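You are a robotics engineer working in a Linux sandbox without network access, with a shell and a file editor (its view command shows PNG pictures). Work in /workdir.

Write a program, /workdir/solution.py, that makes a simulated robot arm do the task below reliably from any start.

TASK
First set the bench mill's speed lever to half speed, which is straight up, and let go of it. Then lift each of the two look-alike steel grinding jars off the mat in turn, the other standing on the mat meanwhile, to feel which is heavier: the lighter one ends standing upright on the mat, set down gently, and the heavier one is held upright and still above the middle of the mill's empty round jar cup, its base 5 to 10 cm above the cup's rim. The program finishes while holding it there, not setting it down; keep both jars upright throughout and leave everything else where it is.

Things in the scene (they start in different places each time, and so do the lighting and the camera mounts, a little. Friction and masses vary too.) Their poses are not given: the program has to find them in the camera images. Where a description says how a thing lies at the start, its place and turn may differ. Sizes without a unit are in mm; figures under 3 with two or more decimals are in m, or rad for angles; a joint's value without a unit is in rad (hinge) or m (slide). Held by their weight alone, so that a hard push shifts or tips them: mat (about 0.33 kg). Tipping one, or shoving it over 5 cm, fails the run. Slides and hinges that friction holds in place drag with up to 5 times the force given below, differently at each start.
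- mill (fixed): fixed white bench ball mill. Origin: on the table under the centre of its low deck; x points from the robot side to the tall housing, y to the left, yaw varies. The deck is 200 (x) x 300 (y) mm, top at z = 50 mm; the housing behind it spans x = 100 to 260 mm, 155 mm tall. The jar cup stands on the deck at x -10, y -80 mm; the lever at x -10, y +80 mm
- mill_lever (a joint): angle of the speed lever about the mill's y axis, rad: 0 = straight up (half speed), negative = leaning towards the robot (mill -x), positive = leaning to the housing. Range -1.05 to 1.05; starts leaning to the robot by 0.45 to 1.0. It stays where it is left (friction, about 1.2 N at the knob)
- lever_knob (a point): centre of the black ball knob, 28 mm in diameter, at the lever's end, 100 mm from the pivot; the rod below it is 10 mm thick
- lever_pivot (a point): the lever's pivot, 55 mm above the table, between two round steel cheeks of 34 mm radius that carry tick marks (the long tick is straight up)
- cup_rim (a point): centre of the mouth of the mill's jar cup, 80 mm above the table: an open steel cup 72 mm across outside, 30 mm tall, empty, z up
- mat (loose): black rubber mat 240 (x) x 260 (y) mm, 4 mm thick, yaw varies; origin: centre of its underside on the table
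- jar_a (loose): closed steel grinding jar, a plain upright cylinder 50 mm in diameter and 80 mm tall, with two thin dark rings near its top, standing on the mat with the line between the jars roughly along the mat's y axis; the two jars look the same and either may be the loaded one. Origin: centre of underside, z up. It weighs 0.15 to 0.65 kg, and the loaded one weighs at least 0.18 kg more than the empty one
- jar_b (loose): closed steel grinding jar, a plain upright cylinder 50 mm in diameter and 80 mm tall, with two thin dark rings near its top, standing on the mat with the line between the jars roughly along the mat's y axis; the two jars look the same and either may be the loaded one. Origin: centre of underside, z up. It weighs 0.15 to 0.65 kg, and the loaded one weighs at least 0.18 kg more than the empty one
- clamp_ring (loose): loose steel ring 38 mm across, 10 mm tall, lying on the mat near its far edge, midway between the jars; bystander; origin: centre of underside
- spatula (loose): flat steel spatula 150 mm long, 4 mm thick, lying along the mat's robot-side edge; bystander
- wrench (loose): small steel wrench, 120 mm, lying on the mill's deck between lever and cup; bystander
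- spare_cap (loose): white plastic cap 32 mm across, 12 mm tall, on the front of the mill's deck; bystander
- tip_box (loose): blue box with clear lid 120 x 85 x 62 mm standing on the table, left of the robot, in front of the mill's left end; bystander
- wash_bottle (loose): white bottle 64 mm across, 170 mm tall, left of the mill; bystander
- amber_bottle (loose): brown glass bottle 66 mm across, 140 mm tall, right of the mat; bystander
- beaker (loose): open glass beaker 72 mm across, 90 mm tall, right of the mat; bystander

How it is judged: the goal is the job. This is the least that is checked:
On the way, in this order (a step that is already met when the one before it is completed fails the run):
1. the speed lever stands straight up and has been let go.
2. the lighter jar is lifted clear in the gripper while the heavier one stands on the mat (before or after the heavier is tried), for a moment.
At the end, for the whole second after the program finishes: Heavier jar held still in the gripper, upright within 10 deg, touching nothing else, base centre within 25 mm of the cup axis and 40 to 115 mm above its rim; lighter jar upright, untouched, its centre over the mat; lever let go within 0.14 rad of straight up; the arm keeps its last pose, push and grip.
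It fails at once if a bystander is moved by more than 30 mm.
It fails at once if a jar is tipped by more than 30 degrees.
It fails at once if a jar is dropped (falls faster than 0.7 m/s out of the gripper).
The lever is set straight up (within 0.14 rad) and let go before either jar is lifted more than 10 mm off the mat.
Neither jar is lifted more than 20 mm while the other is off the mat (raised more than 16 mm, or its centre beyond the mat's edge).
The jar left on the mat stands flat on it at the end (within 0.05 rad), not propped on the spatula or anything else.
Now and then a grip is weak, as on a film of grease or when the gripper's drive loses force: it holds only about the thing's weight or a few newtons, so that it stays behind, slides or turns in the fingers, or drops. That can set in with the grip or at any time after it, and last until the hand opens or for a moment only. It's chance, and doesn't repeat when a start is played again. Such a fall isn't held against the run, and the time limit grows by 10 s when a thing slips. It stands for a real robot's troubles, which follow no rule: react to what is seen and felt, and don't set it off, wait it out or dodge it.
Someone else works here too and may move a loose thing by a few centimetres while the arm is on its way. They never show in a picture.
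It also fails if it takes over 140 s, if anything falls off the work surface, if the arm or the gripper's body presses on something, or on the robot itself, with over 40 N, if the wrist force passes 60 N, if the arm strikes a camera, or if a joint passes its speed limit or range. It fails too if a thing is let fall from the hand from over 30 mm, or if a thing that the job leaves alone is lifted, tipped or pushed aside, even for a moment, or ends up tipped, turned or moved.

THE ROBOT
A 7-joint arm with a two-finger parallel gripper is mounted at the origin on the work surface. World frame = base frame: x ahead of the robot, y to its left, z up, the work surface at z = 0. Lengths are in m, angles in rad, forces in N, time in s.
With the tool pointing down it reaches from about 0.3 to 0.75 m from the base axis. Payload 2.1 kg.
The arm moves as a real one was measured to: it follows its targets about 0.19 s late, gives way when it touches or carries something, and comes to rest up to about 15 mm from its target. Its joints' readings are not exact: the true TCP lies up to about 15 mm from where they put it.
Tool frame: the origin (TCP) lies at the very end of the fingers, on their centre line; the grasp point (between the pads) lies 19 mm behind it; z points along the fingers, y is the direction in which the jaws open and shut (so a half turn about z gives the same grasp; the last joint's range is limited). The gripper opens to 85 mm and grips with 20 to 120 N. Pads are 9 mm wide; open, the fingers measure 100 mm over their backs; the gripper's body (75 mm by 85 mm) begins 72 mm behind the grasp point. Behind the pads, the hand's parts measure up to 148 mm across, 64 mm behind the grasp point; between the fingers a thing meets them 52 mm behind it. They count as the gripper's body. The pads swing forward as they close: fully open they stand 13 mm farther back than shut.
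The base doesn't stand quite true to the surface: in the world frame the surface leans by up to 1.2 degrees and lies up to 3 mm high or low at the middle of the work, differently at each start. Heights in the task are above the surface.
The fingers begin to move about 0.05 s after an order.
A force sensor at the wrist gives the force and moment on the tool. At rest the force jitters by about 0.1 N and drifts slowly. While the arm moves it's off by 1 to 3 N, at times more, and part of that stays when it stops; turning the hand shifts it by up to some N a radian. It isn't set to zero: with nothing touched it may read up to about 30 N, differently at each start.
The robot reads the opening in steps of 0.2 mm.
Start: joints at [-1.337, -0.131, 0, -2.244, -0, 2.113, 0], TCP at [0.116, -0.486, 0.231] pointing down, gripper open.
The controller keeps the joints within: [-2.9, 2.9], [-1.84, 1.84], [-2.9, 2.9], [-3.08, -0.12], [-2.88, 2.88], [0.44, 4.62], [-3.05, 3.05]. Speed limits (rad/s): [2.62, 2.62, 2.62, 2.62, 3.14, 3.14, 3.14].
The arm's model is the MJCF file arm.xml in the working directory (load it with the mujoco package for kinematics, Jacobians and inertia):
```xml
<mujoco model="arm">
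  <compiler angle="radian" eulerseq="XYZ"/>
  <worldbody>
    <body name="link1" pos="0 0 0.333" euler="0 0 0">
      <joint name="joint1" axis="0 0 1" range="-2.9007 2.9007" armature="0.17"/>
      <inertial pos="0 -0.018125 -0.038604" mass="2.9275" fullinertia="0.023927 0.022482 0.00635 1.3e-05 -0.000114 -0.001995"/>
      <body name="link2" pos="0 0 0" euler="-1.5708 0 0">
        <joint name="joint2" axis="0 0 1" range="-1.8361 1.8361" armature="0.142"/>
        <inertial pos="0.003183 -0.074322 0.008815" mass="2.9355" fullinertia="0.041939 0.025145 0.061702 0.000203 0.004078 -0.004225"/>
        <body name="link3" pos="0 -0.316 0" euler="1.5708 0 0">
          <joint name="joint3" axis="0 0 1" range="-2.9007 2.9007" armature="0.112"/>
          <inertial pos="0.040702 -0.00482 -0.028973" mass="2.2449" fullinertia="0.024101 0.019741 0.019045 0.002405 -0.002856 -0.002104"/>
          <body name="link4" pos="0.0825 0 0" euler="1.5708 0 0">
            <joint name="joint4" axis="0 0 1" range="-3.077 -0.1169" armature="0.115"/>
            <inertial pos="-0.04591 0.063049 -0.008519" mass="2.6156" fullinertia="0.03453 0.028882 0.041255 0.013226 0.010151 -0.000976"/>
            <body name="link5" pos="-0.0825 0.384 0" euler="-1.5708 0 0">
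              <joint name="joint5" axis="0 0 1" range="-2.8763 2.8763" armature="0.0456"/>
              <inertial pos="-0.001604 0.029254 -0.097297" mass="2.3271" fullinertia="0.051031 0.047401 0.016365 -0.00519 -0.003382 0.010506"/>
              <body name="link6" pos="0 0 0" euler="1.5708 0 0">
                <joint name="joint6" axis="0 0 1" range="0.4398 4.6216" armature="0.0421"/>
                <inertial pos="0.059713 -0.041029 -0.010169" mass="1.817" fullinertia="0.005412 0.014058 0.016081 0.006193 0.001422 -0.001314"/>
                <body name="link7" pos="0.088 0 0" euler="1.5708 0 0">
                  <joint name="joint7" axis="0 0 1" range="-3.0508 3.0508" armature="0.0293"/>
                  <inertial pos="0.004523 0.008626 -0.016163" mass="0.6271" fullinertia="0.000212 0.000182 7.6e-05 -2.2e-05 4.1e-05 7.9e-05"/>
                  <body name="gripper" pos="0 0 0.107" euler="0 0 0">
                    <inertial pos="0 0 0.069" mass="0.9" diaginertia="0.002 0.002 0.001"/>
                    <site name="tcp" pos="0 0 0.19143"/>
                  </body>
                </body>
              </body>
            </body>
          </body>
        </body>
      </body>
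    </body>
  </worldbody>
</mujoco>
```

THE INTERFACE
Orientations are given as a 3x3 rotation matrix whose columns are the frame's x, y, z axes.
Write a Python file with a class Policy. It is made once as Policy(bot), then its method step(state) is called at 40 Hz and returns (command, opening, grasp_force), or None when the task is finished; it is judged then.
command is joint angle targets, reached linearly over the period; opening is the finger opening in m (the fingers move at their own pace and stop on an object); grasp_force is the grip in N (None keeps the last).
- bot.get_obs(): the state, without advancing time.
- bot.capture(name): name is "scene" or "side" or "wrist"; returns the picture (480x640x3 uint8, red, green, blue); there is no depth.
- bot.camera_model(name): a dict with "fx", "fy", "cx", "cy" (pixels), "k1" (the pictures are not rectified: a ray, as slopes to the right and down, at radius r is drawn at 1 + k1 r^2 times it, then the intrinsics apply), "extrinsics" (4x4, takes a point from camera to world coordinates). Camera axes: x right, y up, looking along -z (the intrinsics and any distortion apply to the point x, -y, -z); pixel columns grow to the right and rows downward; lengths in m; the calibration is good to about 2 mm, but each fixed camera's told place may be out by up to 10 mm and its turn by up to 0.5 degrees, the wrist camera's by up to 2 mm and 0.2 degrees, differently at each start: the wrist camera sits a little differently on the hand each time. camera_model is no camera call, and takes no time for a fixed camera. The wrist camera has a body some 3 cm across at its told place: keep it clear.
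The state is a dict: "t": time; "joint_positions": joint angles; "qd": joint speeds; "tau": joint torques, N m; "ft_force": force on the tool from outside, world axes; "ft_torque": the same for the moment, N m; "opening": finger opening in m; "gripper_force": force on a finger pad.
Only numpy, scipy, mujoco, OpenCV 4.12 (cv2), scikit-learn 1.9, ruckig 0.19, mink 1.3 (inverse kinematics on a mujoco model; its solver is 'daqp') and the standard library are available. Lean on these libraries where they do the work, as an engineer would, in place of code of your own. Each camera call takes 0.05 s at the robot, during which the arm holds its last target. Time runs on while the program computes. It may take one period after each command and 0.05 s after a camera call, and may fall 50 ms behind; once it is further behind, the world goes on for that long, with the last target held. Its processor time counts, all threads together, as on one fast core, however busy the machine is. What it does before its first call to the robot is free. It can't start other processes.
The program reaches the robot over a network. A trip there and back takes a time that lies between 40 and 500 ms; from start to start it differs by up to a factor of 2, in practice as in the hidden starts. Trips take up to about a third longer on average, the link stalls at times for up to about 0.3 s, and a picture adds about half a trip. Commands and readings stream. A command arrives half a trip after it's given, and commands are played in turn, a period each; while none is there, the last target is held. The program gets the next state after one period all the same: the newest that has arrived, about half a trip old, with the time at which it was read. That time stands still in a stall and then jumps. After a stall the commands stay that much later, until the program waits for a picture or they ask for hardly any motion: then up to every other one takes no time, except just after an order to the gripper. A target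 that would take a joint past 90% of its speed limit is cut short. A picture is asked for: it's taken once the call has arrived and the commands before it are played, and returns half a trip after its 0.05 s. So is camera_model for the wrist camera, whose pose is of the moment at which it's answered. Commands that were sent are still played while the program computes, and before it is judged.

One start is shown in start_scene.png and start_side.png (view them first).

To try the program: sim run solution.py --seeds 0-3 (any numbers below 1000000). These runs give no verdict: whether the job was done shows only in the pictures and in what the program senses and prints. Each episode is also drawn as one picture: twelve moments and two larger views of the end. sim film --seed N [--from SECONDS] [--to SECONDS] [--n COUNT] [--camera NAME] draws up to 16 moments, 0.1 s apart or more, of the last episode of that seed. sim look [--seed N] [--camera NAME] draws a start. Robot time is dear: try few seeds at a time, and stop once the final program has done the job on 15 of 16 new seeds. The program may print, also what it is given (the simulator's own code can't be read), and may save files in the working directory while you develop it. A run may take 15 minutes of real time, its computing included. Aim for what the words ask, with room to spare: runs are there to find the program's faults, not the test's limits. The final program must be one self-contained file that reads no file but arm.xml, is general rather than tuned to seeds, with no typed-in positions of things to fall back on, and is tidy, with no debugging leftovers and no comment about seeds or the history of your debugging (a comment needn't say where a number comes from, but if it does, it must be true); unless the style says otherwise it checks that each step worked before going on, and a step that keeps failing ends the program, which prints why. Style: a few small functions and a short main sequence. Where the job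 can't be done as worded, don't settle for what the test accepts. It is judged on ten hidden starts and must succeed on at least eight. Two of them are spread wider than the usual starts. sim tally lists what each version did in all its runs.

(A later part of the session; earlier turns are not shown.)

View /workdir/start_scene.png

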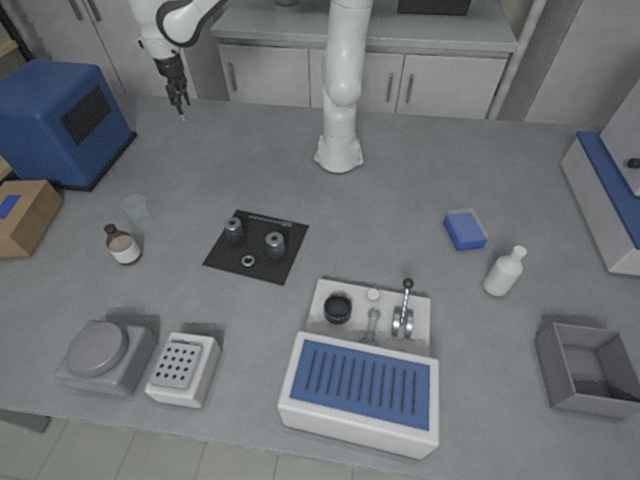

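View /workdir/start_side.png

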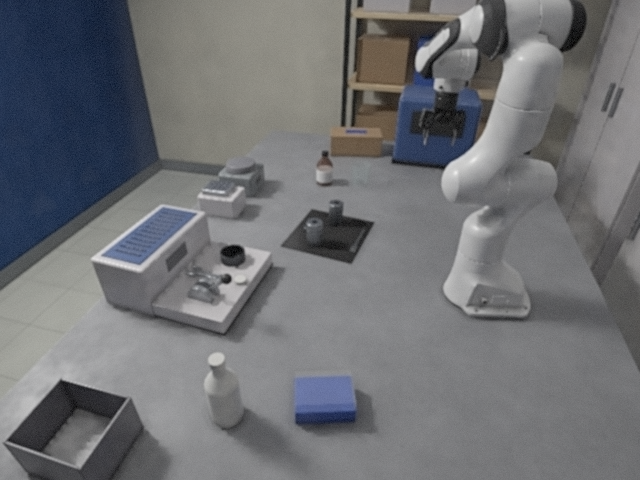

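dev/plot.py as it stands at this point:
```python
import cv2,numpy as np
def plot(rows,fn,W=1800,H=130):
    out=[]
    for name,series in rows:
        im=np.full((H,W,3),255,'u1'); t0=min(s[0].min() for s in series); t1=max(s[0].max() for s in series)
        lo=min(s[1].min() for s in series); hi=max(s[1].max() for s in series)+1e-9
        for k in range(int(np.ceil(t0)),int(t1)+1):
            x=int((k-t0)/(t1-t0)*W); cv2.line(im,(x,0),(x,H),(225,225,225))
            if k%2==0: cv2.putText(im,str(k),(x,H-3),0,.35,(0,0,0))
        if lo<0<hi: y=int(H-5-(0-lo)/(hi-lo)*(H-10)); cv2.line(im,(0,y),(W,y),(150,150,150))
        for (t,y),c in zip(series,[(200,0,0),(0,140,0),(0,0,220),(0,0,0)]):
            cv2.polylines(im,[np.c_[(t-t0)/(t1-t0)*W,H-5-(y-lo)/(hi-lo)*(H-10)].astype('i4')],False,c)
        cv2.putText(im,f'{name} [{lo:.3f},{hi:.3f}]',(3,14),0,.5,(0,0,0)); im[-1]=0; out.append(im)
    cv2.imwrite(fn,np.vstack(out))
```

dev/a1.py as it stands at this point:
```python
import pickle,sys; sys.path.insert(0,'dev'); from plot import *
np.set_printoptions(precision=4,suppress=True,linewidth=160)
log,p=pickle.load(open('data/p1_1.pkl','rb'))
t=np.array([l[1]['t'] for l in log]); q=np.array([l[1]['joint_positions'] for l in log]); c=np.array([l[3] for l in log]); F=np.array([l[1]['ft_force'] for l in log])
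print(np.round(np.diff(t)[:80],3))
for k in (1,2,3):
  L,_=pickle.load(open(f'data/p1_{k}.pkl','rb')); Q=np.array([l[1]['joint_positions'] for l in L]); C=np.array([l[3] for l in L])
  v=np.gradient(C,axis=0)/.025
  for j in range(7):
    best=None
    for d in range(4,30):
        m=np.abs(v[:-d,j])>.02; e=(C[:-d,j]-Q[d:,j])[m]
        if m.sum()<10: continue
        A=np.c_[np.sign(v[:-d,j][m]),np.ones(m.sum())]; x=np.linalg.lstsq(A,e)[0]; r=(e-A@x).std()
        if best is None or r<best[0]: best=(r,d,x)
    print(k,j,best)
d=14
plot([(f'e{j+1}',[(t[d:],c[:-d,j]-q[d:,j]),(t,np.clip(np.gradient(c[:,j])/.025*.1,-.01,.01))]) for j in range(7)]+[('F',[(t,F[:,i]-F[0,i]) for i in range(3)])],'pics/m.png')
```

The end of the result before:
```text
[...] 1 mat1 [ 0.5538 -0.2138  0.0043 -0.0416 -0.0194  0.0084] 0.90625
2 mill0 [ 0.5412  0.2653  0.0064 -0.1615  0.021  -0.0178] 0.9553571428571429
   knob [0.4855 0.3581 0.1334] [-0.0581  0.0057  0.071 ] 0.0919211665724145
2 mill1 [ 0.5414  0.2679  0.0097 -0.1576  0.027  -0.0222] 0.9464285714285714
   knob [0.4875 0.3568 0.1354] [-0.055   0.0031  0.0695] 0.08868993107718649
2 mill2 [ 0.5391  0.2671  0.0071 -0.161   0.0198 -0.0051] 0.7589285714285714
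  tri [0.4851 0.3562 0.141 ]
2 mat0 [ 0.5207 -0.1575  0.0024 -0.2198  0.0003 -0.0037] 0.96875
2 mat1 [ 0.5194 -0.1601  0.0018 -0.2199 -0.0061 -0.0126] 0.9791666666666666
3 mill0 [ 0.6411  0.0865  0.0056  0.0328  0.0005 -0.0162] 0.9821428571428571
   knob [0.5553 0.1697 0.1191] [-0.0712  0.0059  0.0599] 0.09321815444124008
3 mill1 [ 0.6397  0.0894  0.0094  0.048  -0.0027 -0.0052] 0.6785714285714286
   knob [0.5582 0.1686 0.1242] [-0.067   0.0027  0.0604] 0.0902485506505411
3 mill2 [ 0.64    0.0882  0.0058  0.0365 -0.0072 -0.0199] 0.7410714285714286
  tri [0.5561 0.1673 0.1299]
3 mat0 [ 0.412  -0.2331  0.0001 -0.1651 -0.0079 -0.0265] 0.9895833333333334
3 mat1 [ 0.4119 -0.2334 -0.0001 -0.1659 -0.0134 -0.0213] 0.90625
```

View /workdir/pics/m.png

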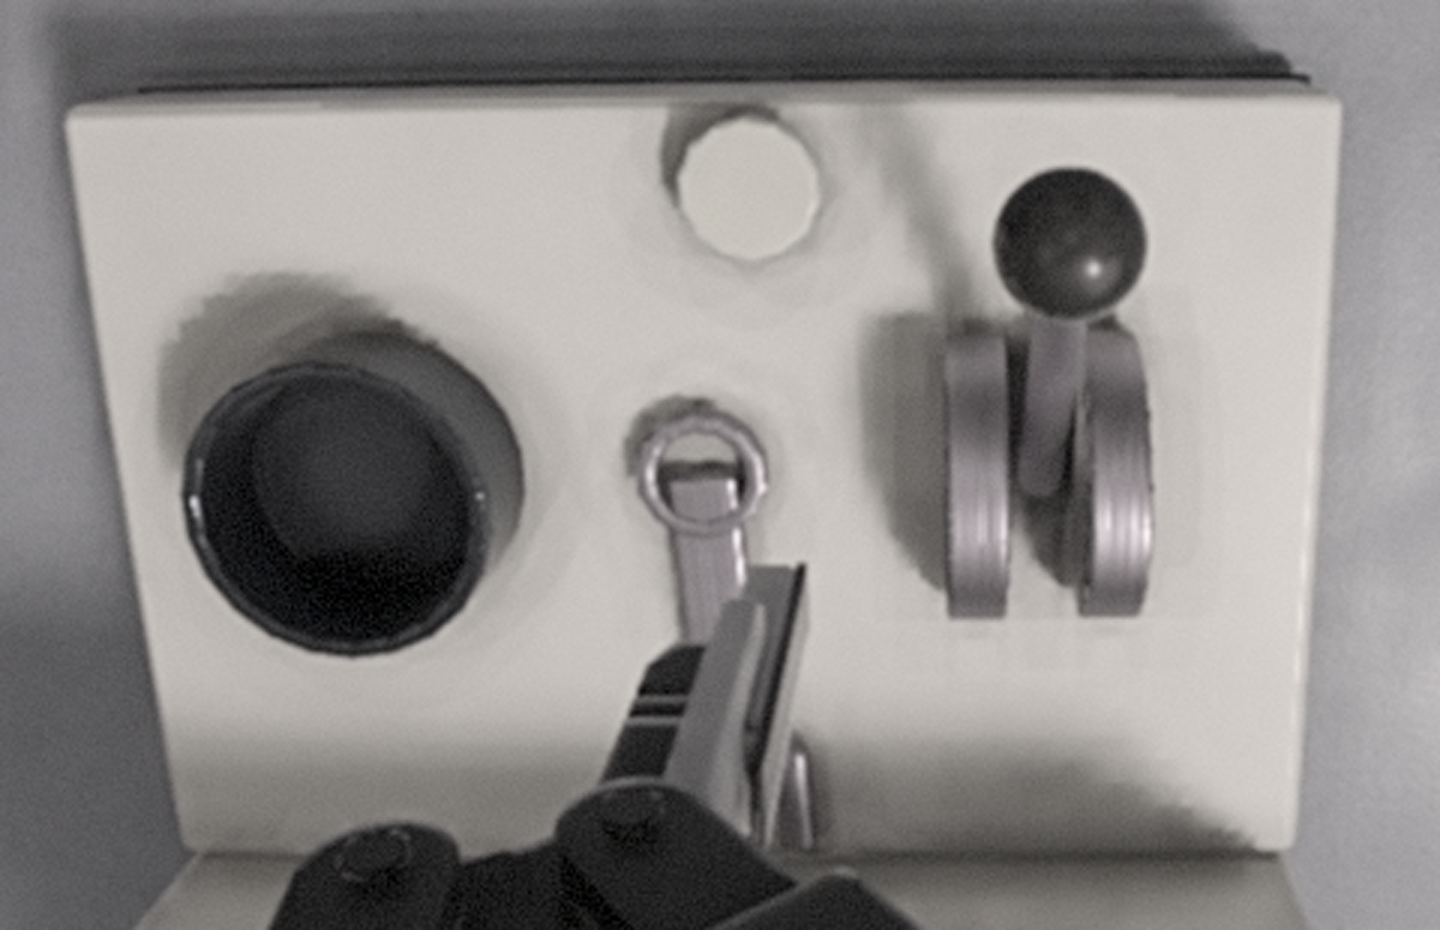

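```bash
cd /workdir; cat > dev/a3.py <<'E'
import pickle,numpy as np,mujoco
np.set_printoptions(precision=3,suppress=True,linewidth=160)
m=mujoco.MjModel.from_xml_path('arm.xml'); d=mujoco.MjData(m)
for k in (1,2,3):
  L,_=pickle.load(open(f'data/p1_{k}.pkl','rb')); tags=[l[0] for l in L]; E=[];T=[]
  for i in range(100,len(L)):
    if i==len(L)-1 or tags[i+1]!=tags[i]:
      for j in (i,i-73):
        d.qpos[:]=L[j][1]['joint_positions']; mujoco.mj_forward(m,d)
        E.append(L[j][3]-d.qpos); T.append(np.mean([L[x][1]['tau'] for x in range(j-6,j)],0)-d.qfrc_bias)
  E=np.array(E);T=np.array(T)
  print([np.polyfit(E[:,j],T[:,j],1) for j in range(7)])
E
python dev/a3.py
```

```text
[array([43.578,  0.149]), array([51.812, -0.44 ]), array([48.897,  0.126]), array([28.807,  0.426]), array([-234.372,    0.043]), array([26.883,  0.147]), array([23.015, -0.047])]
[array([47.014, -0.316]), array([49.584, -0.86 ]), array([49.585, -0.308]), array([35.092,  0.381]), array([2.674, 0.032]), array([25.958,  0.166]), array([22.596, -0.053])]
[array([48.029, -0.214]), array([48.403, -1.09 ]), array([49.505, -0.242]), array([35.722,  0.183]), array([-432.048,   -0.011]), array([27.794,  0.117]), array([23.557, -0.047])]
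```

```bash
cd /workdir; cat > dev/a4.py <<'E'
import pickle,numpy as np,mujoco
np.set_printoptions(precision=2,suppress=True,linewidth=160)
m=mujoco.MjModel.from_xml_path('arm.xml'); d=mujoco.MjData(m)
for k in (1,2,3):
  L,_=pickle.load(open(f'data/p1_{k}.pkl','rb')); tags=[l[0] for l in L]; A=[];B=[];rows=[]
  for i in range(100,len(L)):
    if i==len(L)-1 or tags[i+1]!=tags[i]:
      for j in (i,i-36,i-73):
        d.qpos[:]=L[j][1]['joint_positions']; mujoco.mj_forward(m,d); e=L[j-1][3]-d.qpos
        J=np.zeros((6,7)); b=m.body('gripper').id; mujoco.mj_jac(m,d,J[:3],J[3:],d.xpos[b],b)
        t=np.mean([L[x][1]['tau'] for x in range(j-4,j)],0)-d.qfrc_bias
        A.append(np.c_[np.diag(e),J[:3].T@J[:3]@e,J[3:].T@J[3:]@e,np.eye(7)]); B.append(t); rows.append(j==i)
  x=np.linalg.lstsq(np.vstack(A),np.hstack(B))[0]; print(x,(np.vstack(A)@x-np.hstack(B)).std())
  for a,b,r in zip(A,B,rows):
    if r: print('  ',a[:,:9]@x[:9],b)
E
python dev/a4.py
```

```text
[ 42.31  27.09  45.37  22.86 103.32  23.15   8.52 312.86  15.28   0.13   0.08   0.13   0.1    0.01   0.03  -0.05] 0.1271048868133278
   [ 0.58  0.46 -0.52  1.14 -0.11 -0.63 -0.32] [ 0.77  0.5  -0.43  1.37 -0.06 -0.63 -0.39]
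   [ 0.7   0.48  0.4   1.2   0.15 -0.58  0.43] [ 0.79  0.62  0.46  1.42  0.2  -0.56  0.42]
   [-0.36 -1.64  0.93 -0.57  0.12  0.67  0.12] [-0.44 -1.65  0.9  -0.64  0.13  0.67  0.09]
   [-0.45  0.59  0.77  1.11 -0.02 -0.62 -0.34] [-0.49  0.75  0.78  1.28 -0.06 -0.6  -0.42]
   [-0.35 -1.88  0.52 -0.34  0.15  0.84  0.42] [-0.02 -2.06  0.85 -0.36  0.22  0.88  0.43]
   [-0.85  0.41  0.14  1.33 -0.12  0.53 -0.34] [-0.53  0.19  0.35  1.46 -0.14  0.64 -0.36]
   [ 0.54 -1.73 -0.54 -0.45  0.14  0.84  0.42] [ 0.66 -1.82 -0.38 -0.52  0.16  0.86  0.42]
[ 39.49  25.65  51.54  24.68  -6.93  26.19   9.73 436.32  14.72  -0.43  -0.28  -0.4   -0.18  -0.01  -0.05  -0.04] 0.06391515356979005
   [ 0.59  0.31 -0.6   1.41 -0.08 -0.33 -0.32] [ 0.21  0.12 -0.98  1.27 -0.1  -0.31 -0.39]
   [ 1.12  0.31  0.89  1.47  0.21 -0.51  0.44] [ 0.68 -0.12  0.5   1.25  0.18 -0.56  0.38]
   [-0.31 -1.73  0.65 -0.64  0.12  0.77  0.25] [-0.69 -2.12  0.36 -0.76  0.07  0.73  0.17]
   [-0.53 -1.77  1.13 -0.15 -0.11  0.71 -0.35] [-0.89 -2.15  0.71 -0.38 -0.09  0.63 -0.4 ]
   [-0.07  0.05  0.77  1.6   0.15 -0.37  0.44] [-0.55 -0.11  0.26  1.44  0.15 -0.37  0.4 ]
   [-0.95 -1.85 -0.15 -0.59 -0.14  0.88 -0.35] [-1.41 -1.87 -0.55 -0.69 -0.16  0.89 -0.36]
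   [ 0.68 -1.87 -0.47 -0.47  0.17  0.88  0.43] [ 0.23 -2.05 -0.91 -0.7   0.16  0.85  0.39]
[ 37.98  21.31  51.6   18.87 -81.29  28.35  11.62 483.36  12.45  -0.26  -0.57  -0.26  -0.29  -0.02  -0.08  -0.05] 0.11150532929352414
   [ 0.47  0.37 -0.75  1.33 -0.05  0.7  -0.31] [ 0.25 -0.24 -1.08  1.12 -0.11  0.6  -0.39]
   [ 1.07  0.21  0.98  1.22  0.2  -0.59  0.45] [ 0.75 -0.34  0.71  1.15  0.18 -0.66  0.37]
   [-0.37 -1.8   0.71 -0.5   0.09  0.67  0.19] [-0.43 -2.58  0.66 -0.9   0.08  0.59  0.15]
   [-0.44  0.29  0.86  1.2  -0.04 -0.62 -0.34] [-0.59 -0.18  0.73  0.9  -0.04 -0.71 -0.4 ]
   [-0.6  -1.7   0.67 -0.35  0.09  0.82  0.43] [-0.97 -2.47  0.15 -0.65  0.15  0.78  0.4 ]
   [-1.13  0.3   0.19  1.42 -0.11  0.63 -0.35] [-1.5  -0.16 -0.11  0.98 -0.17  0.56 -0.43]
   [ 0.64 -1.54 -0.56 -0.54  0.19  0.84  0.43] [ 0.23 -2.21 -0.93 -0.97  0.14  0.79  0.4 ]
```

```bash
cd /workdir; cat > solution.py <<'E'
"""Set the mill's lever upright, weigh both jars, and hold the heavier one over the cup.

The scene camera gives rough places; outlines fitted to wrist pictures give exact ones.
Whatever takes robot time is a generator that yields once per control period.
"""
from collections import deque

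import cv2
import mink
import mujoco
import numpy as np
from ruckig import InputParameter, Ruckig, Synchronization, Trajectory
from scipy.ndimage import map_coordinates
from scipy.optimize import least_squares
from scipy.spatial.transform import Rotation

PERIOD = 0.025
TRIES = 4
UP = np.array([0.0, 0.0, 1.0])

# Sizes of things; points on the mill are in the mill's frame.
MAT_SIZE, MAT_TOP = (0.24, 0.26), 0.004
PANEL_SIZE, PANEL = (0.115, 0.255), np.array([0.18, 0.0, 0.155])
DECK_HALF, DECK_TOP = (0.10, 0.15), 0.05
CUP, CUP_RADIUS = np.array([-0.01, -0.08, 0.08]), 0.036
PIVOT, LEVER_LENGTH, KNOB_RADIUS = np.array([-0.01, 0.08, 0.055]), 0.10, 0.014
JAR_HEIGHT, JAR_RADIUS, DOT_RADIUS = 0.08, 0.025, 0.01

# How the job is done.
OPEN = 0.085
KNOB_DEPTH, JAR_DEPTH = 0.016, 0.047  # fingertips below the knob's centre, below the jar's lid
LEVER_TOLERANCE = 0.05
LIFT, HOLD_HEIGHT = 0.04, 0.075
TYPICAL_WEIGHT, LEAST_WEIGHT, CLEAR_DIFFERENCE = 3.5, 0.9, 1.0

# The arm yields like springs in its joints and at its flange, and its joints stick.
JOINT_STIFFNESS = np.diag([40.0, 30, 50, 25, 35, 25, 10])
FLANGE_STIFFNESS = np.diag([400.0, 400, 400, 15, 15, 15])
FRICTION = np.array([0.55, 1.05, 0.6, 0.92, 0.5, 0.68, 0.37])
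UNMODELLED_WEIGHT = 1.1


class Setback(Exception):
    """A step did not work, and may be tried again."""


class Failure(Exception):
    """The job cannot go on."""


def check(condition, trouble):
    if not condition:
        raise Setback(trouble)


# ---------------------------------------------------------------- outlines
# A frame is (x, y, z, rotation vector). An outline is a pair of arrays: points on
# an edge, and the directions from them towards the edge's brighter side.

def place(frame, points):
    return frame[:3] + Rotation.from_rotvec(frame[3:]).apply(points)


def knob_centre(mill, angle, sideways=0.0):
    return place(mill, PIVOT + [LEVER_LENGTH * np.sin(angle), sideways, LEVER_LENGTH * np.cos(angle)])


def dark_disc(centre, radius, axis=UP):
    across = np.cross(axis, [1.0, 0, 0])
    plane = np.array([across, np.cross(axis, across)])
    plane /= np.linalg.norm(plane, axis=1, keepdims=True)
    angles = np.linspace(0, 2 * np.pi, 32, endpoint=False)
    outward = np.c_[np.cos(angles), np.sin(angles)] @ plane
    return np.stack([centre + radius * outward, outward])


def ball_outline(view, centre, radius=KNOB_RADIUS):
    return dark_disc(centre, radius, centre - view.pose[:3, 3])


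def lid_outline(centre):
    rim = dark_disc(centre, JAR_RADIUS)
    rim[1] *= -1
    return np.hstack([rim, dark_disc(centre, DOT_RADIUS)])


def mill_outline(mill):
    """The white deck's three free edges and the dark cup."""
    (x, y), along = DECK_HALF, np.linspace(-0.9, 0.9, 24)
    edges = [([-x, s * y, DECK_TOP], [1, 0, 0]) for s in along]
    edges += [([s * x, side * y, DECK_TOP], [0, -side, 0]) for side in (-1, 1) for s in along]
    points, inward = np.hstack([np.swapaxes(edges, 0, 1), dark_disc(CUP, CUP_RADIUS)])
    return np.stack([place(mill, points), Rotation.from_rotvec(mill[3:]).apply(inward)])


def grid(reach, step):
    offsets = np.arange(-reach, reach + step / 2, step)
    return np.array([[x, y, 0.0] for x in offsets for y in offsets])


# ---------------------------------------------------------------- vision

class View:
    """A picture, with the model and pose of the camera that took it."""

    def __init__(self, image, model, pose):
        self.image, self.model, self.pose = image, model, np.array(pose)
        grey = cv2.cvtColor(image, cv2.COLOR_RGB2GRAY).astype(np.float32)
        self.grey = cv2.GaussianBlur(grey, (0, 0), 0.8)

    def project(self, points):
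        local, m = (points - self.pose[:3, 3]) @ self.pose[:3, :3], self.model
        ray = local[..., :2] * [1, -1] / -local[..., 2:]
        bend = 1 + m["k1"] * np.minimum((ray ** 2).sum(-1, keepdims=True), 2)
        return ray * bend * [m["fx"], m["fy"]] + [m["cx"], m["cy"]]

    def sample(self, pixels):
        return map_coordinates(self.grey, [pixels[..., 1], pixels[..., 0]], order=1, mode="nearest")

    def contrast(self, points, bright):
        """How well an outline matches the picture, from -1 to 1."""
        light, dark = (self.sample(self.project(points + gap * bright)) for gap in (0.003, -0.003))
        return np.tanh((light - dark) / 25).mean(-1)

    def best_shift(self, outline, shifts):
        return shifts[self.contrast(outline[0] + shifts[:, None], outline[1]).argmax()]

    def fit(self, name, outline, params, least_share=0.55):
        """Refine params so that outline(params) lies on the picture's edges."""
        for reach in (8, 4, 3):
            points, bright = outline(params)
            pixels = self.project(points)
            normal = self.project(points + 1e-3 * bright) - pixels
            normal /= np.linalg.norm(normal, axis=1, keepdims=True)
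            steps = np.arange(-reach, reach + 0.1, 0.25)[:, None, None]
            rise = self.sample(pixels + (steps + 0.75) * normal) - self.sample(pixels + (steps - 0.75) * normal)
            edge, seen = pixels + steps[rise.argmax(0), 0] * normal, rise.max(0) > 5
            check(seen.mean() >= least_share, f"the {name} is not in sight")
            result = least_squares(lambda p: ((self.project(outline(p)[0]) - edge) * normal).sum(1)[seen],
                                   params, loss="cauchy", f_scale=0.7, x_scale="jac", max_nfev=20)
            params = result.x
        check((np.abs(result.fun) < 1.2).sum() >= least_share * len(seen), f"the {name} is not in sight")
        return params


def find_rectangle(view, name, mask_of, size, height):
    """The rough frame of a level rectangle, found in a top-down warp of the picture."""
    cell, corner = 0.002, np.array([0.1, -0.65])
    plane = np.dstack([np.moveaxis(np.mgrid[:480, :650], 0, -1) * cell + corner, np.full((480, 650), height)])
    top = cv2.remap(view.image, view.project(plane).astype(np.float32), None, cv2.INTER_LINEAR,
                    borderValue=(128, 128, 128))
    found = []
    for mask in mask_of(cv2.cvtColor(cv2.GaussianBlur(top, (0, 0), 1), cv2.COLOR_RGB2HSV)):
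        for contour in cv2.findContours(mask, cv2.RETR_LIST, cv2.CHAIN_APPROX_SIMPLE)[0]:
            if cv2.contourArea(contour) * cell ** 2 < 0.5 * np.prod(size):
                continue
            box = cv2.boxPoints(cv2.minAreaRect(contour))[:, ::-1] * cell + corner
            sides = sorted(np.diff(box[:3], axis=0), key=lambda s: -abs(s[0]) / np.linalg.norm(s))
            frame = [*box.mean(0), height, 0, 0, np.arctan(sides[0][1] / sides[0][0])]
            found.append((np.abs(np.linalg.norm(sides, axis=1) - size).sum(), frame))
    check(found and min(found)[0] < 0.06, f"the {name} is not in sight")
    return np.array(min(found)[1])


def black(hsv):
    return [cv2.inRange(hsv, (0, 0, 0), (180, 255, value)) for value in range(25, 90, 10)]


def blue(hsv):
    return [cv2.inRange(hsv, (95, saturation, 25), (130, 255, 255)) for saturation in (50, 80, 110)]


def find_lever(view, mill):
    """The mill's frame, the lever's angle and the knob's centre."""
    mill = mill + np.r_[view.best_shift(mill_outline(mill), grid(0.056, 0.004)), 0, 0, 0]
    mill = view.fit("mill", mill_outline, mill)
    guess = max(np.arange(-1.1, 1.1, 0.02), key=lambda a: view.contrast(*ball_outline(view, knob_centre(mill, a))))
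    angle, sideways, _ = view.fit("knob", lambda p: ball_outline(view, knob_centre(mill, *p[:2]), p[2]),
                                  [guess, 0, KNOB_RADIUS])
    return mill, angle, knob_centre(mill, angle, sideways)


def find_lid(view, near, shifts):
    """The centre of the jar's lid that lies at one of the shifts from a point."""
    return view.fit("jar", lid_outline, near + view.best_shift(lid_outline(near), shifts))


# ---------------------------------------------------------------- arm

class Arm:
    """Moves the downward-pointing tool; a pose is (x, y, z, yaw)."""

    def __init__(self, bot):
        self.bot = bot
        model = mujoco.MjModel.from_xml_path("arm.xml")
        self.planned, self.measured = mink.Configuration(model), mink.Configuration(model)
        self.tool_task = mink.FrameTask("tcp", "site", 1.0, 0.5)
        self.elbow_task = mink.PostureTask(model, [0, 0, 0.02, 0, 0, 0, 0])
        self.elbow_task.set_target(np.zeros(7))
        self.states = deque([bot.get_obs()], maxlen=6)
        self.planned.update(np.array(self.state["joint_positions"]))
        tool = self.tool()
        self.pose = np.r_[tool[:3, 3], np.arctan2(tool[1, 0], tool[0, 0])]
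        self.camera = bot.camera_model("wrist")
        self.camera_mount = np.linalg.inv(tool) @ self.camera["extrinsics"]
        self.drive = np.zeros(7)  # torque that overcomes the joints' friction
        self.load = 0.0  # weight carried
        self.opening, self.grip = OPEN, 40.0

    @property
    def state(self):
        return self.states[-1]

    def tool(self):
        self.measured.update(np.array(self.state["joint_positions"]))
        return self.measured.get_transform_frame_to_world("tcp", "site").as_matrix()

    def springs(self):
        """The flange's Jacobian and the arm's stiffness in joint space."""
        model, data, jacobian = self.planned.model, self.planned.data, np.zeros((6, 7))
        mujoco.mj_jacBody(model, data, jacobian[:3], jacobian[3:], model.body("gripper").id)
        return jacobian, JOINT_STIFFNESS + jacobian.T @ FLANGE_STIFFNESS @ jacobian

    def command(self):
        jacobian, stiffness = self.springs()
        torque = self.drive + jacobian[2] * (self.load + UNMODELLED_WEIGHT)
        return self.planned.q + np.linalg.solve(stiffness, torque), self.opening, self.grip

    def aim(self, pose):
        self.pose, before = np.array(pose), self.planned.q
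        turn = mink.SO3.from_rpy_radians(np.pi, 0, pose[3])
        self.tool_task.set_target(mink.SE3.from_rotation_and_translation(turn, self.pose[:3]))
        for _ in range(2):
            step = mink.solve_ik(self.planned, [self.tool_task, self.elbow_task], 1.0, "daqp", 1e-6)
            self.planned.integrate_inplace(step, 1.0)
        travel = self.planned.q - before
        self.drive += np.minimum(np.abs(travel) / 0.001, 0.5) * (np.sign(travel) * FRICTION - self.drive)

    def follow(self, poses, load=None, max_force=25.0):
        """Run through poses, one a period, while the carried weight changes to load."""
        loads = np.linspace(self.load, self.load if load is None else load, len(poses))
        start = self.recent_force()
        for pose, self.load in zip(poses, loads):
            self.aim(pose)
            yield
            check(np.linalg.norm(self.recent_force() - start) < max_force, "the hand ran into something")

    def move(self, point, yaw=None, speed=0.35, **options):
        goal = np.r_[point, self.pose[3] if yaw is None else yaw]
        yield from self.follow(profile(self.pose, goal, [speed] * 3 + [1.3]), **options)

    def rest(self):
        """Wait until the commands on their way have been played and the arm is still."""
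        self.bot.camera_model("wrist")
        self.states.clear()
        for _ in range(120):
            yield
            joints = [s["joint_positions"] for s in self.states]
            if self.state["t"] - self.states[0]["t"] > 0.1 and np.ptp(joints, axis=0).max() < 6e-4:
                return
        raise Setback("the arm does not come to rest")

    def settle(self, tolerance=0.002):
        """Come to rest, and push the joints that stuck short of the pose the rest of the way."""
        yield from self.rest()
        for _ in range(3):
            if np.linalg.norm(self.tool()[:3, 3] - self.pose[:3]) < tolerance:
                return
            error = self.planned.q - self.state["joint_positions"]
            slack = (np.abs(error) > 0.001) & (self.drive * np.sign(error) < 0.7 * FRICTION)
            self.drive = np.where(slack, np.sign(error) * FRICTION, self.drive) + self.springs()[1] @ (error * ~slack)
            for _ in range(4):
                yield
            yield from self.rest()

    def look(self):
        """A wrist picture; the arm must be at rest."""
        return View(self.bot.capture("wrist"), self.camera, self.tool() @ self.camera_mount)

    def recent_force(self):
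        return np.mean([s["ft_force"] for s in self.states], axis=0)

    def downward_force(self):
        readings = {}
        while len(readings) < 16:
            yield
            readings[self.state["t"]] = -self.state["ft_force"][2]
        return np.mean(list(readings.values()))

    def fingers(self, opening, grip=40.0):
        """Order an opening and wait until the fingers have stopped."""
        self.opening, self.grip = opening, grip
        for _ in range(6):
            yield
        yield from self.rest()
        for _ in range(80):
            if self.state["t"] - self.states[0]["t"] > 0.1 and np.ptp([s["opening"] for s in self.states]) < 5e-4:
                return
            yield

    def holds(self, diameter):
        return abs(self.state["opening"] - diameter) < 0.006


def profile(start, goal, speeds):
    """Points of a smooth, straight run from start to goal, one a period."""
    request, run = InputParameter(len(speeds)), Trajectory(len(speeds))
    request.current_position, request.target_position = list(start), list(goal)
    request.max_velocity = speeds
    request.max_acceleration = [max(0.5, 2 * v) for v in speeds]
    request.max_jerk = [max(3.0, 10 * v) for v in speeds]
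    request.synchronization = Synchronization.Phase
    Ruckig(len(speeds)).calculate(request, run)
    return [run.at_time(t)[0] for t in np.linspace(0, run.duration, int(run.duration / PERIOD) + 2)[1:]]


# ---------------------------------------------------------------- the job

class Policy:
    def __init__(self, bot):
        self.bot, self.arm = bot, Arm(bot)
        self.mill = self.mat = None  # frames
        self.lids = []  # where the jars' lids are when they stand
        self.stand = None  # the tool's place when the jar in hand was gripped
        self.job = self.main()

    def step(self, state):
        self.arm.states.append(state)
        try:
            next(self.job)
        except StopIteration:
            return None
        except (Failure, Setback) as trouble:
            print(f"Stopped: {trouble}.")
            return None
        return self.arm.command()

    def main(self):
        yield from self.attempt(self.survey)
        yield from self.attempt(self.set_lever)
        yield from self.attempt(self.find_jars)
        heavier = yield from self.attempt(self.compare_jars)
        yield from self.attempt(self.hold_over_cup, heavier)
        print("Done: the heavier jar is held over the cup.")

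    def attempt(self, action, *args):
        """Run an action; after a setback, clear the hand and run it again."""
        for _ in range(TRIES):
            try:
                return (yield from action(*args))
            except Setback as trouble:
                print(f"{self.arm.state['t']:.0f} s, {action.__name__}: {trouble}.")
            yield from self.withdraw()
        raise Failure(f"{action.__name__} failed {TRIES} times")

    def withdraw(self):
        """Put back what is held, open the hand and raise it clear."""
        arm = self.arm
        if self.stand is not None and arm.holds(2 * JAR_RADIUS):
            yield from self.set_down()
        self.stand, arm.load = None, 0.0
        yield from arm.fingers(OPEN)
        yield from arm.move(arm.pose[:3] + UP * np.clip(0.25 - arm.pose[2], 0, 0.1), max_force=50)

    def survey(self):
        """Find the mat and the mill roughly with the scene camera."""
        yield
        model = self.bot.camera_model("scene")
        view = View(self.bot.capture("scene"), model, model["extrinsics"])
        self.mat = find_rectangle(view, "mat", black, MAT_SIZE, MAT_TOP)
        panel = find_rectangle(view, "mill", blue, PANEL_SIZE, PANEL[2])
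        self.mill = np.r_[place(panel, -PANEL), panel[3:]]

    def read_lever(self):
        yield from self.arm.move(place(self.mill, [0, 0.01, 0.27]), self.mill[5])
        yield from self.arm.rest()
        self.mill, angle, knob = find_lever(self.arm.look(), self.mill)
        print(f"The lever stands at {angle:.3f} rad.")
        return angle, knob

    def set_lever(self):
        angle, knob = yield from self.read_lever()
        if abs(angle) > LEVER_TOLERANCE:
            yield from self.swing_lever(angle, knob)
            angle, _ = yield from self.read_lever()
        check(abs(angle) <= LEVER_TOLERANCE, "the lever is not straight up")

    def swing_lever(self, angle, knob):
        """Pinch the knob along the lever's axis, lead it up its arc and let go."""
        arm = self.arm
        yield from arm.move(knob + 0.045 * UP, self.mill[5])
        yield from arm.rest()
        view = arm.look()
        knob = knob + view.best_shift(ball_outline(view, knob), grid(0.01, 0.002))
        knob[:2] = view.fit("knob", lambda p: ball_outline(view, np.r_[p[:2], knob[2]], p[2]),
                            [*knob[:2], KNOB_RADIUS])[:2]
        arm.opening = 0.06
        yield from arm.move(knob - KNOB_DEPTH * UP, speed=0.1, max_force=10)
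        yield from arm.settle(0.0015)
        yield from arm.fingers(0.0, 40.0)
        check(arm.holds(2 * KNOB_RADIUS), "the knob is not in the fingers")
        offset = arm.pose[:3] - knob_centre(self.mill, angle)
        yield from arm.follow([np.r_[knob_centre(self.mill, a) + offset, arm.pose[3]]
                               for a, in profile([angle], [0.0], [0.6])])
        yield from arm.settle()
        yield from arm.fingers(0.06)
        yield from arm.move(arm.pose[:3] + 0.05 * UP)
        arm.opening = OPEN

    def find_jars(self):
        yield from self.arm.move(self.mat[:3] + 0.27 * UP, self.mat[5] - np.pi / 2)
        yield from self.arm.rest()
        view, middle, shifts = self.arm.look(), self.mat[:3] + JAR_HEIGHT * UP, grid(0.17, 0.004)
        first = find_lid(view, middle, shifts)
        second = find_lid(view, middle, shifts[np.linalg.norm(middle + shifts - first, axis=1) > 2 * JAR_RADIUS])
        self.lids = sorted([first, second], key=lambda lid: lid[1])

    def reach(self, jar):
        """Bring the open fingers round a jar, with the jaws across the line to the other jar."""
        arm, line = self.arm, self.lids[0] - self.lids[1]
        yaw = np.clip(np.arctan2(line[1], line[0]), -2.3, -0.8)
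        for _ in range(TRIES):
            yield from arm.move(self.lids[jar] + 0.05 * UP, yaw)
            yield from arm.rest()
            self.lids[jar] = find_lid(arm.look(), self.lids[jar], grid(0.06, 0.003))
            if np.linalg.norm(self.lids[jar][:2] - arm.pose[:2]) < 0.012:
                break
        yield from arm.move(self.lids[jar] - JAR_DEPTH * UP, speed=0.1, max_force=10)
        yield from arm.settle()

    def lid_in_hand(self):
        """Where the lid between the fingers is, from where it should be."""
        tool = self.arm.tool()
        proper = tool[:3, 3] - JAR_DEPTH * tool[:3, 2]
        shifts = np.vstack([grid(0.012, 0.003) + z * UP for z in np.arange(-0.048, 0.01, 0.004)])
        return find_lid(self.arm.look(), proper, shifts) - proper

    def lift(self, jar):
        """Grip a jar, lift it clear of the mat and return its weight."""
        arm = self.arm
        yield from self.reach(jar)
        empty = yield from arm.downward_force()
        before = self.lid_in_hand()
        check(np.linalg.norm(before[:2]) < 0.005, "the jar is not midway between the fingers")
        yield from arm.fingers(0.0, 80.0)
        check(arm.holds(2 * JAR_RADIUS), "the jar is not in the fingers")
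        self.stand, self.empty, self.seat = arm.pose[:3].copy(), empty, before[2]
        yield from arm.move(self.stand + LIFT * UP, speed=0.06, load=TYPICAL_WEIGHT)
        yield from arm.rest()
        weight = (yield from arm.downward_force()) - empty
        check(weight > LEAST_WEIGHT and self.slide() < 0.005, "the jar slipped")
        print(f"Jar {jar + 1} weighs {weight:.2f} N.")
        self.weight = weight
        return weight

    def slide(self):
        """How far the jar has slid down in the fingers."""
        check(self.arm.holds(2 * JAR_RADIUS), "the jar has left the fingers")
        return self.seat - self.lid_in_hand()[2]

    def set_down(self):
        """Lower the jar onto its place until the mat bears it."""
        arm = self.arm
        yield from arm.move(self.stand + 0.008 * UP, speed=0.08)
        yield from arm.move(self.stand - 0.001 * UP, speed=0.02, load=0.0)
        for _ in range(8):
            yield from arm.rest()
            if (yield from arm.downward_force()) - self.empty < 0.5:
                return
            yield from arm.move(arm.pose[:3] - 0.003 * UP, speed=0.02)
        raise Failure("the jar does not come to stand on the mat")

    def compare_jars(self):
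        """Weigh both jars; returns the index of the heavier, with the second still in hand."""
        first = yield from self.attempt(self.lift, 0)
        yield from self.withdraw()
        second = yield from self.attempt(self.lift, 1)
        check(abs(first - second) > CLEAR_DIFFERENCE, "the jars feel alike")
        return int(second > first)

    def hold_over_cup(self, jar):
        arm = self.arm
        if jar == 0 or self.stand is None:
            yield from self.withdraw()
            yield from self.lift(jar)
        goal = place(self.mill, CUP) + (HOLD_HEIGHT + JAR_HEIGHT - JAR_DEPTH) * UP
        yield from arm.move(np.r_[arm.pose[:2], goal[2]], speed=0.2, load=self.weight)
        yield from arm.move(goal, speed=0.25)
        yield from arm.settle(0.004)
        check(self.slide() < 0.005, "the jar slipped")
E
cat > dev/wrap.py <<'E'

import pickle as _pk
np.set_printoptions(precision=4,suppress=True,linewidth=160)
_P=Policy; _pics=[]; _fit=View.fit; _vi=View.__init__; _now=[0]
def _vinit(s,*a):
    _vi(s,*a); s.fits=[]; _pics.append((_now[0],s.image,s.model,s.pose,s.fits))
View.__init__=_vinit
def _f(s,name,outline,params,**k):
    try: p=_fit(s,name,outline,params,**k)
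    except Setback:
        s.fits.append((name,False,s.project(outline(params)[0]),np.array(params))); raise
    s.fits.append((name,True,s.project(outline(p)[0]),np.array(p))); return p
View.fit=_f
class Policy(_P):
    def step(s,st):
        if not hasattr(s,'log'): s.log=[]
        _now[0]=st['t']
        try: r=_P.step(s,st)
        except Exception:
            import traceback; print(traceback.format_exc()); r=None
        g=s.job; tag=[]
        while g is not None and hasattr(g,'gi_code'): tag.append(g.gi_code.co_name); g=g.gi_yieldfrom
        s.log.append(('/'.join(x for x in tag if x not in('main','attempt')),st,s.arm.pose.copy(),s.arm.tool(),s.arm.planned.q,s.arm.load))
        if r is None:
            k=f"{abs(s.log[0][1]['ft_force'][0])*1e4:.0f}"; _pk.dump((s.log,_pics),open(f'data/r_{k}.pkl','wb')); print('saved',k)
        return r
E
cat > dev/run.sh <<'E'
cd /workdir; cat solution.py dev/wrap.py > dev/logged.py; sim run dev/logged.py --seeds $1 | tee dev/last.txt
awk '/^seed [0-9]+: /{s=$2; sub(":","",s)} /saved/{system("mv data/r_"$2".pkl data/s"s".pkl")}' dev/last.txt
E
cat > dev/show.py <<'E'
import pickle,sys; sys.path.insert(0,'dev'); from plot import *
np.set_printoptions(precision=1,suppress=True,linewidth=170)
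L,P=pickle.load(open(f'data/s{sys.argv[1]}.pkl','rb'))
t=np.array([l[1]['t'] for l in L]); F=np.array([l[1]['ft_force'] for l in L]); F-=F[:10].mean(0)
pose=np.array([l[2] for l in L]); T=np.array([l[3][:3,3] for l in L]); o=np.array([l[1]['opening'] for l in L]); g=np.array([l[1]['gripper_force'] for l in L])
if len(sys.argv)>2:
  for i in range(len(L)-1):
    if L[i][0]!=L[i+1][0] or t[i+1]-t[i]>.3: print(f'{t[i]:6.2f} {L[i][0]:55s}',(T[i]-pose[i,:3])*1e3,F[i],round(o[i]*1e3,1),round(g[i]),np.degrees(L[i][3][:2,2]))
  for p in P:
    for f in p[4]: print(round(p[0],1),f[0],f[1],f[3]*1e3)
plot([('x',[(t,pose[:,0]),(t,T[:,0])]),('y',[(t,pose[:,1]),(t,T[:,1])]),('z',[(t,pose[:,2]),(t,T[:,2])]),('Fxy',[(t,F[:,0]),(t,F[:,1])]),('Fz',[(t,F[:,2])]),('open',[(t,o)]),('grip',[(t,g)])],'pics/plot.png')
ims=[]
for p in P[1:]:
    im=p[1][...,::-1].copy()
    for f in p[4]:
        for q in f[2]: cv2.circle(im,tuple(np.round(q*16).astype(int)),24,(0,200,0) if f[1] else (0,0,255),-1,16,4)
    cv2.putText(im,f'{p[0]:.1f}',(5,30),0,1,(0,0,255),2); ims.append(cv2.resize(im,(480,360),interpolation=cv2.INTER_AREA))
while len(ims)%4: ims.append(ims[0]*0)
cv2.imwrite('pics/m.png',np.vstack([np.hstack(ims[i:i+4]) for i in range(0,len(ims),4)]))
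E
bash dev/run.sh 1; python dev/show.py 1 v
```

View /workdir/pics/m.png

View /workdir/pics/plot.png

```text
seed 1: stopped at 4.15 s: the program stopped with an error, or used up its computing time (4.15 s)
  peaks (forces smoothed over 0.04 s; joint_speed as a share of its limit): {'wrist_N': 1.58, 'joint_speed': 0.46}
  printed:
    Traceback (most recent call last):
      File "/workdir/dev/logged.py", line 513, in step
        s.log.append(('/'.join(x for x in tag if x not in('main','attempt')),st,s.arm.pose.copy(),s.arm.tool(),s.arm.planned.q,s.arm.load))
                                                                                                  ~~~~~~~~~~^^
      File "/workdir/dev/logged.py", line 215, in tool
        self.measured.update(np.array(self.state["joint_positions"]))
                                      ^^^^^^^^^^
      File "/workdir/dev/logged.py", line 212, in state
        return self.states[-1]
               ~~~~~~~~~~~^^^^
    IndexError: deque index out of range
seed 1 drawn, picture: /workdir/pics/film_6_1.png
1 run
Traceback (most recent call last):
  File "/workdir/dev/show.py", line 3, in <module>
    L,P=pickle.load(open(f'data/s{sys.argv[1]}.pkl','rb'))
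                    ~~~~^^^^^^^^^^^^^^^^^^^^^^^^^^^^^^^^^
FileNotFoundError: [Errno 2] No such file or directory: 'data/s1.pkl'
```

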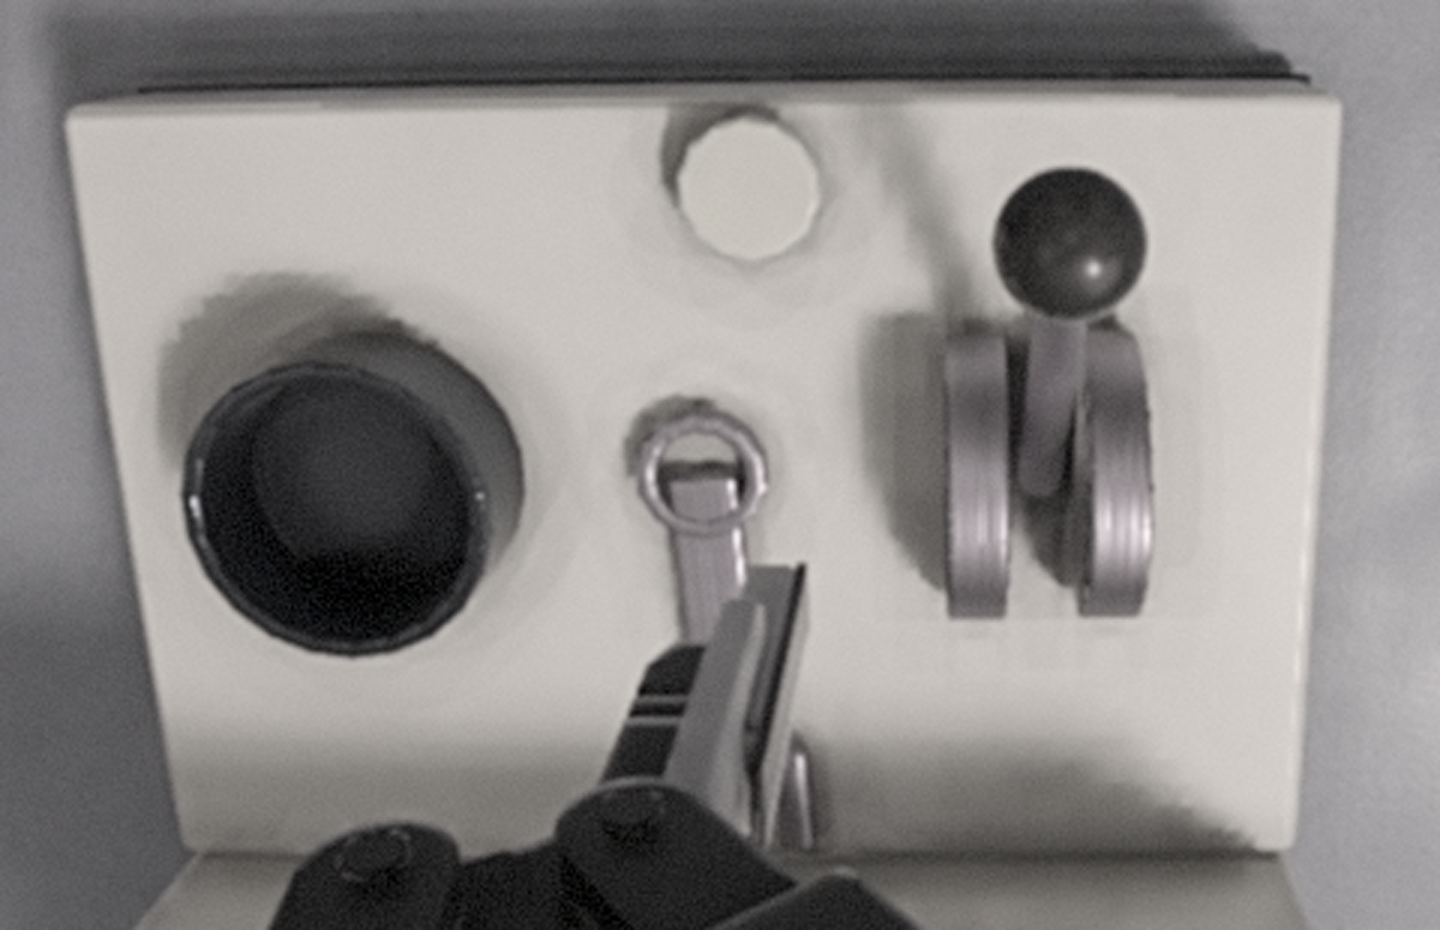

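```text
The path /workdir/pics/plot.png does not exist. Please provide a valid path.
```

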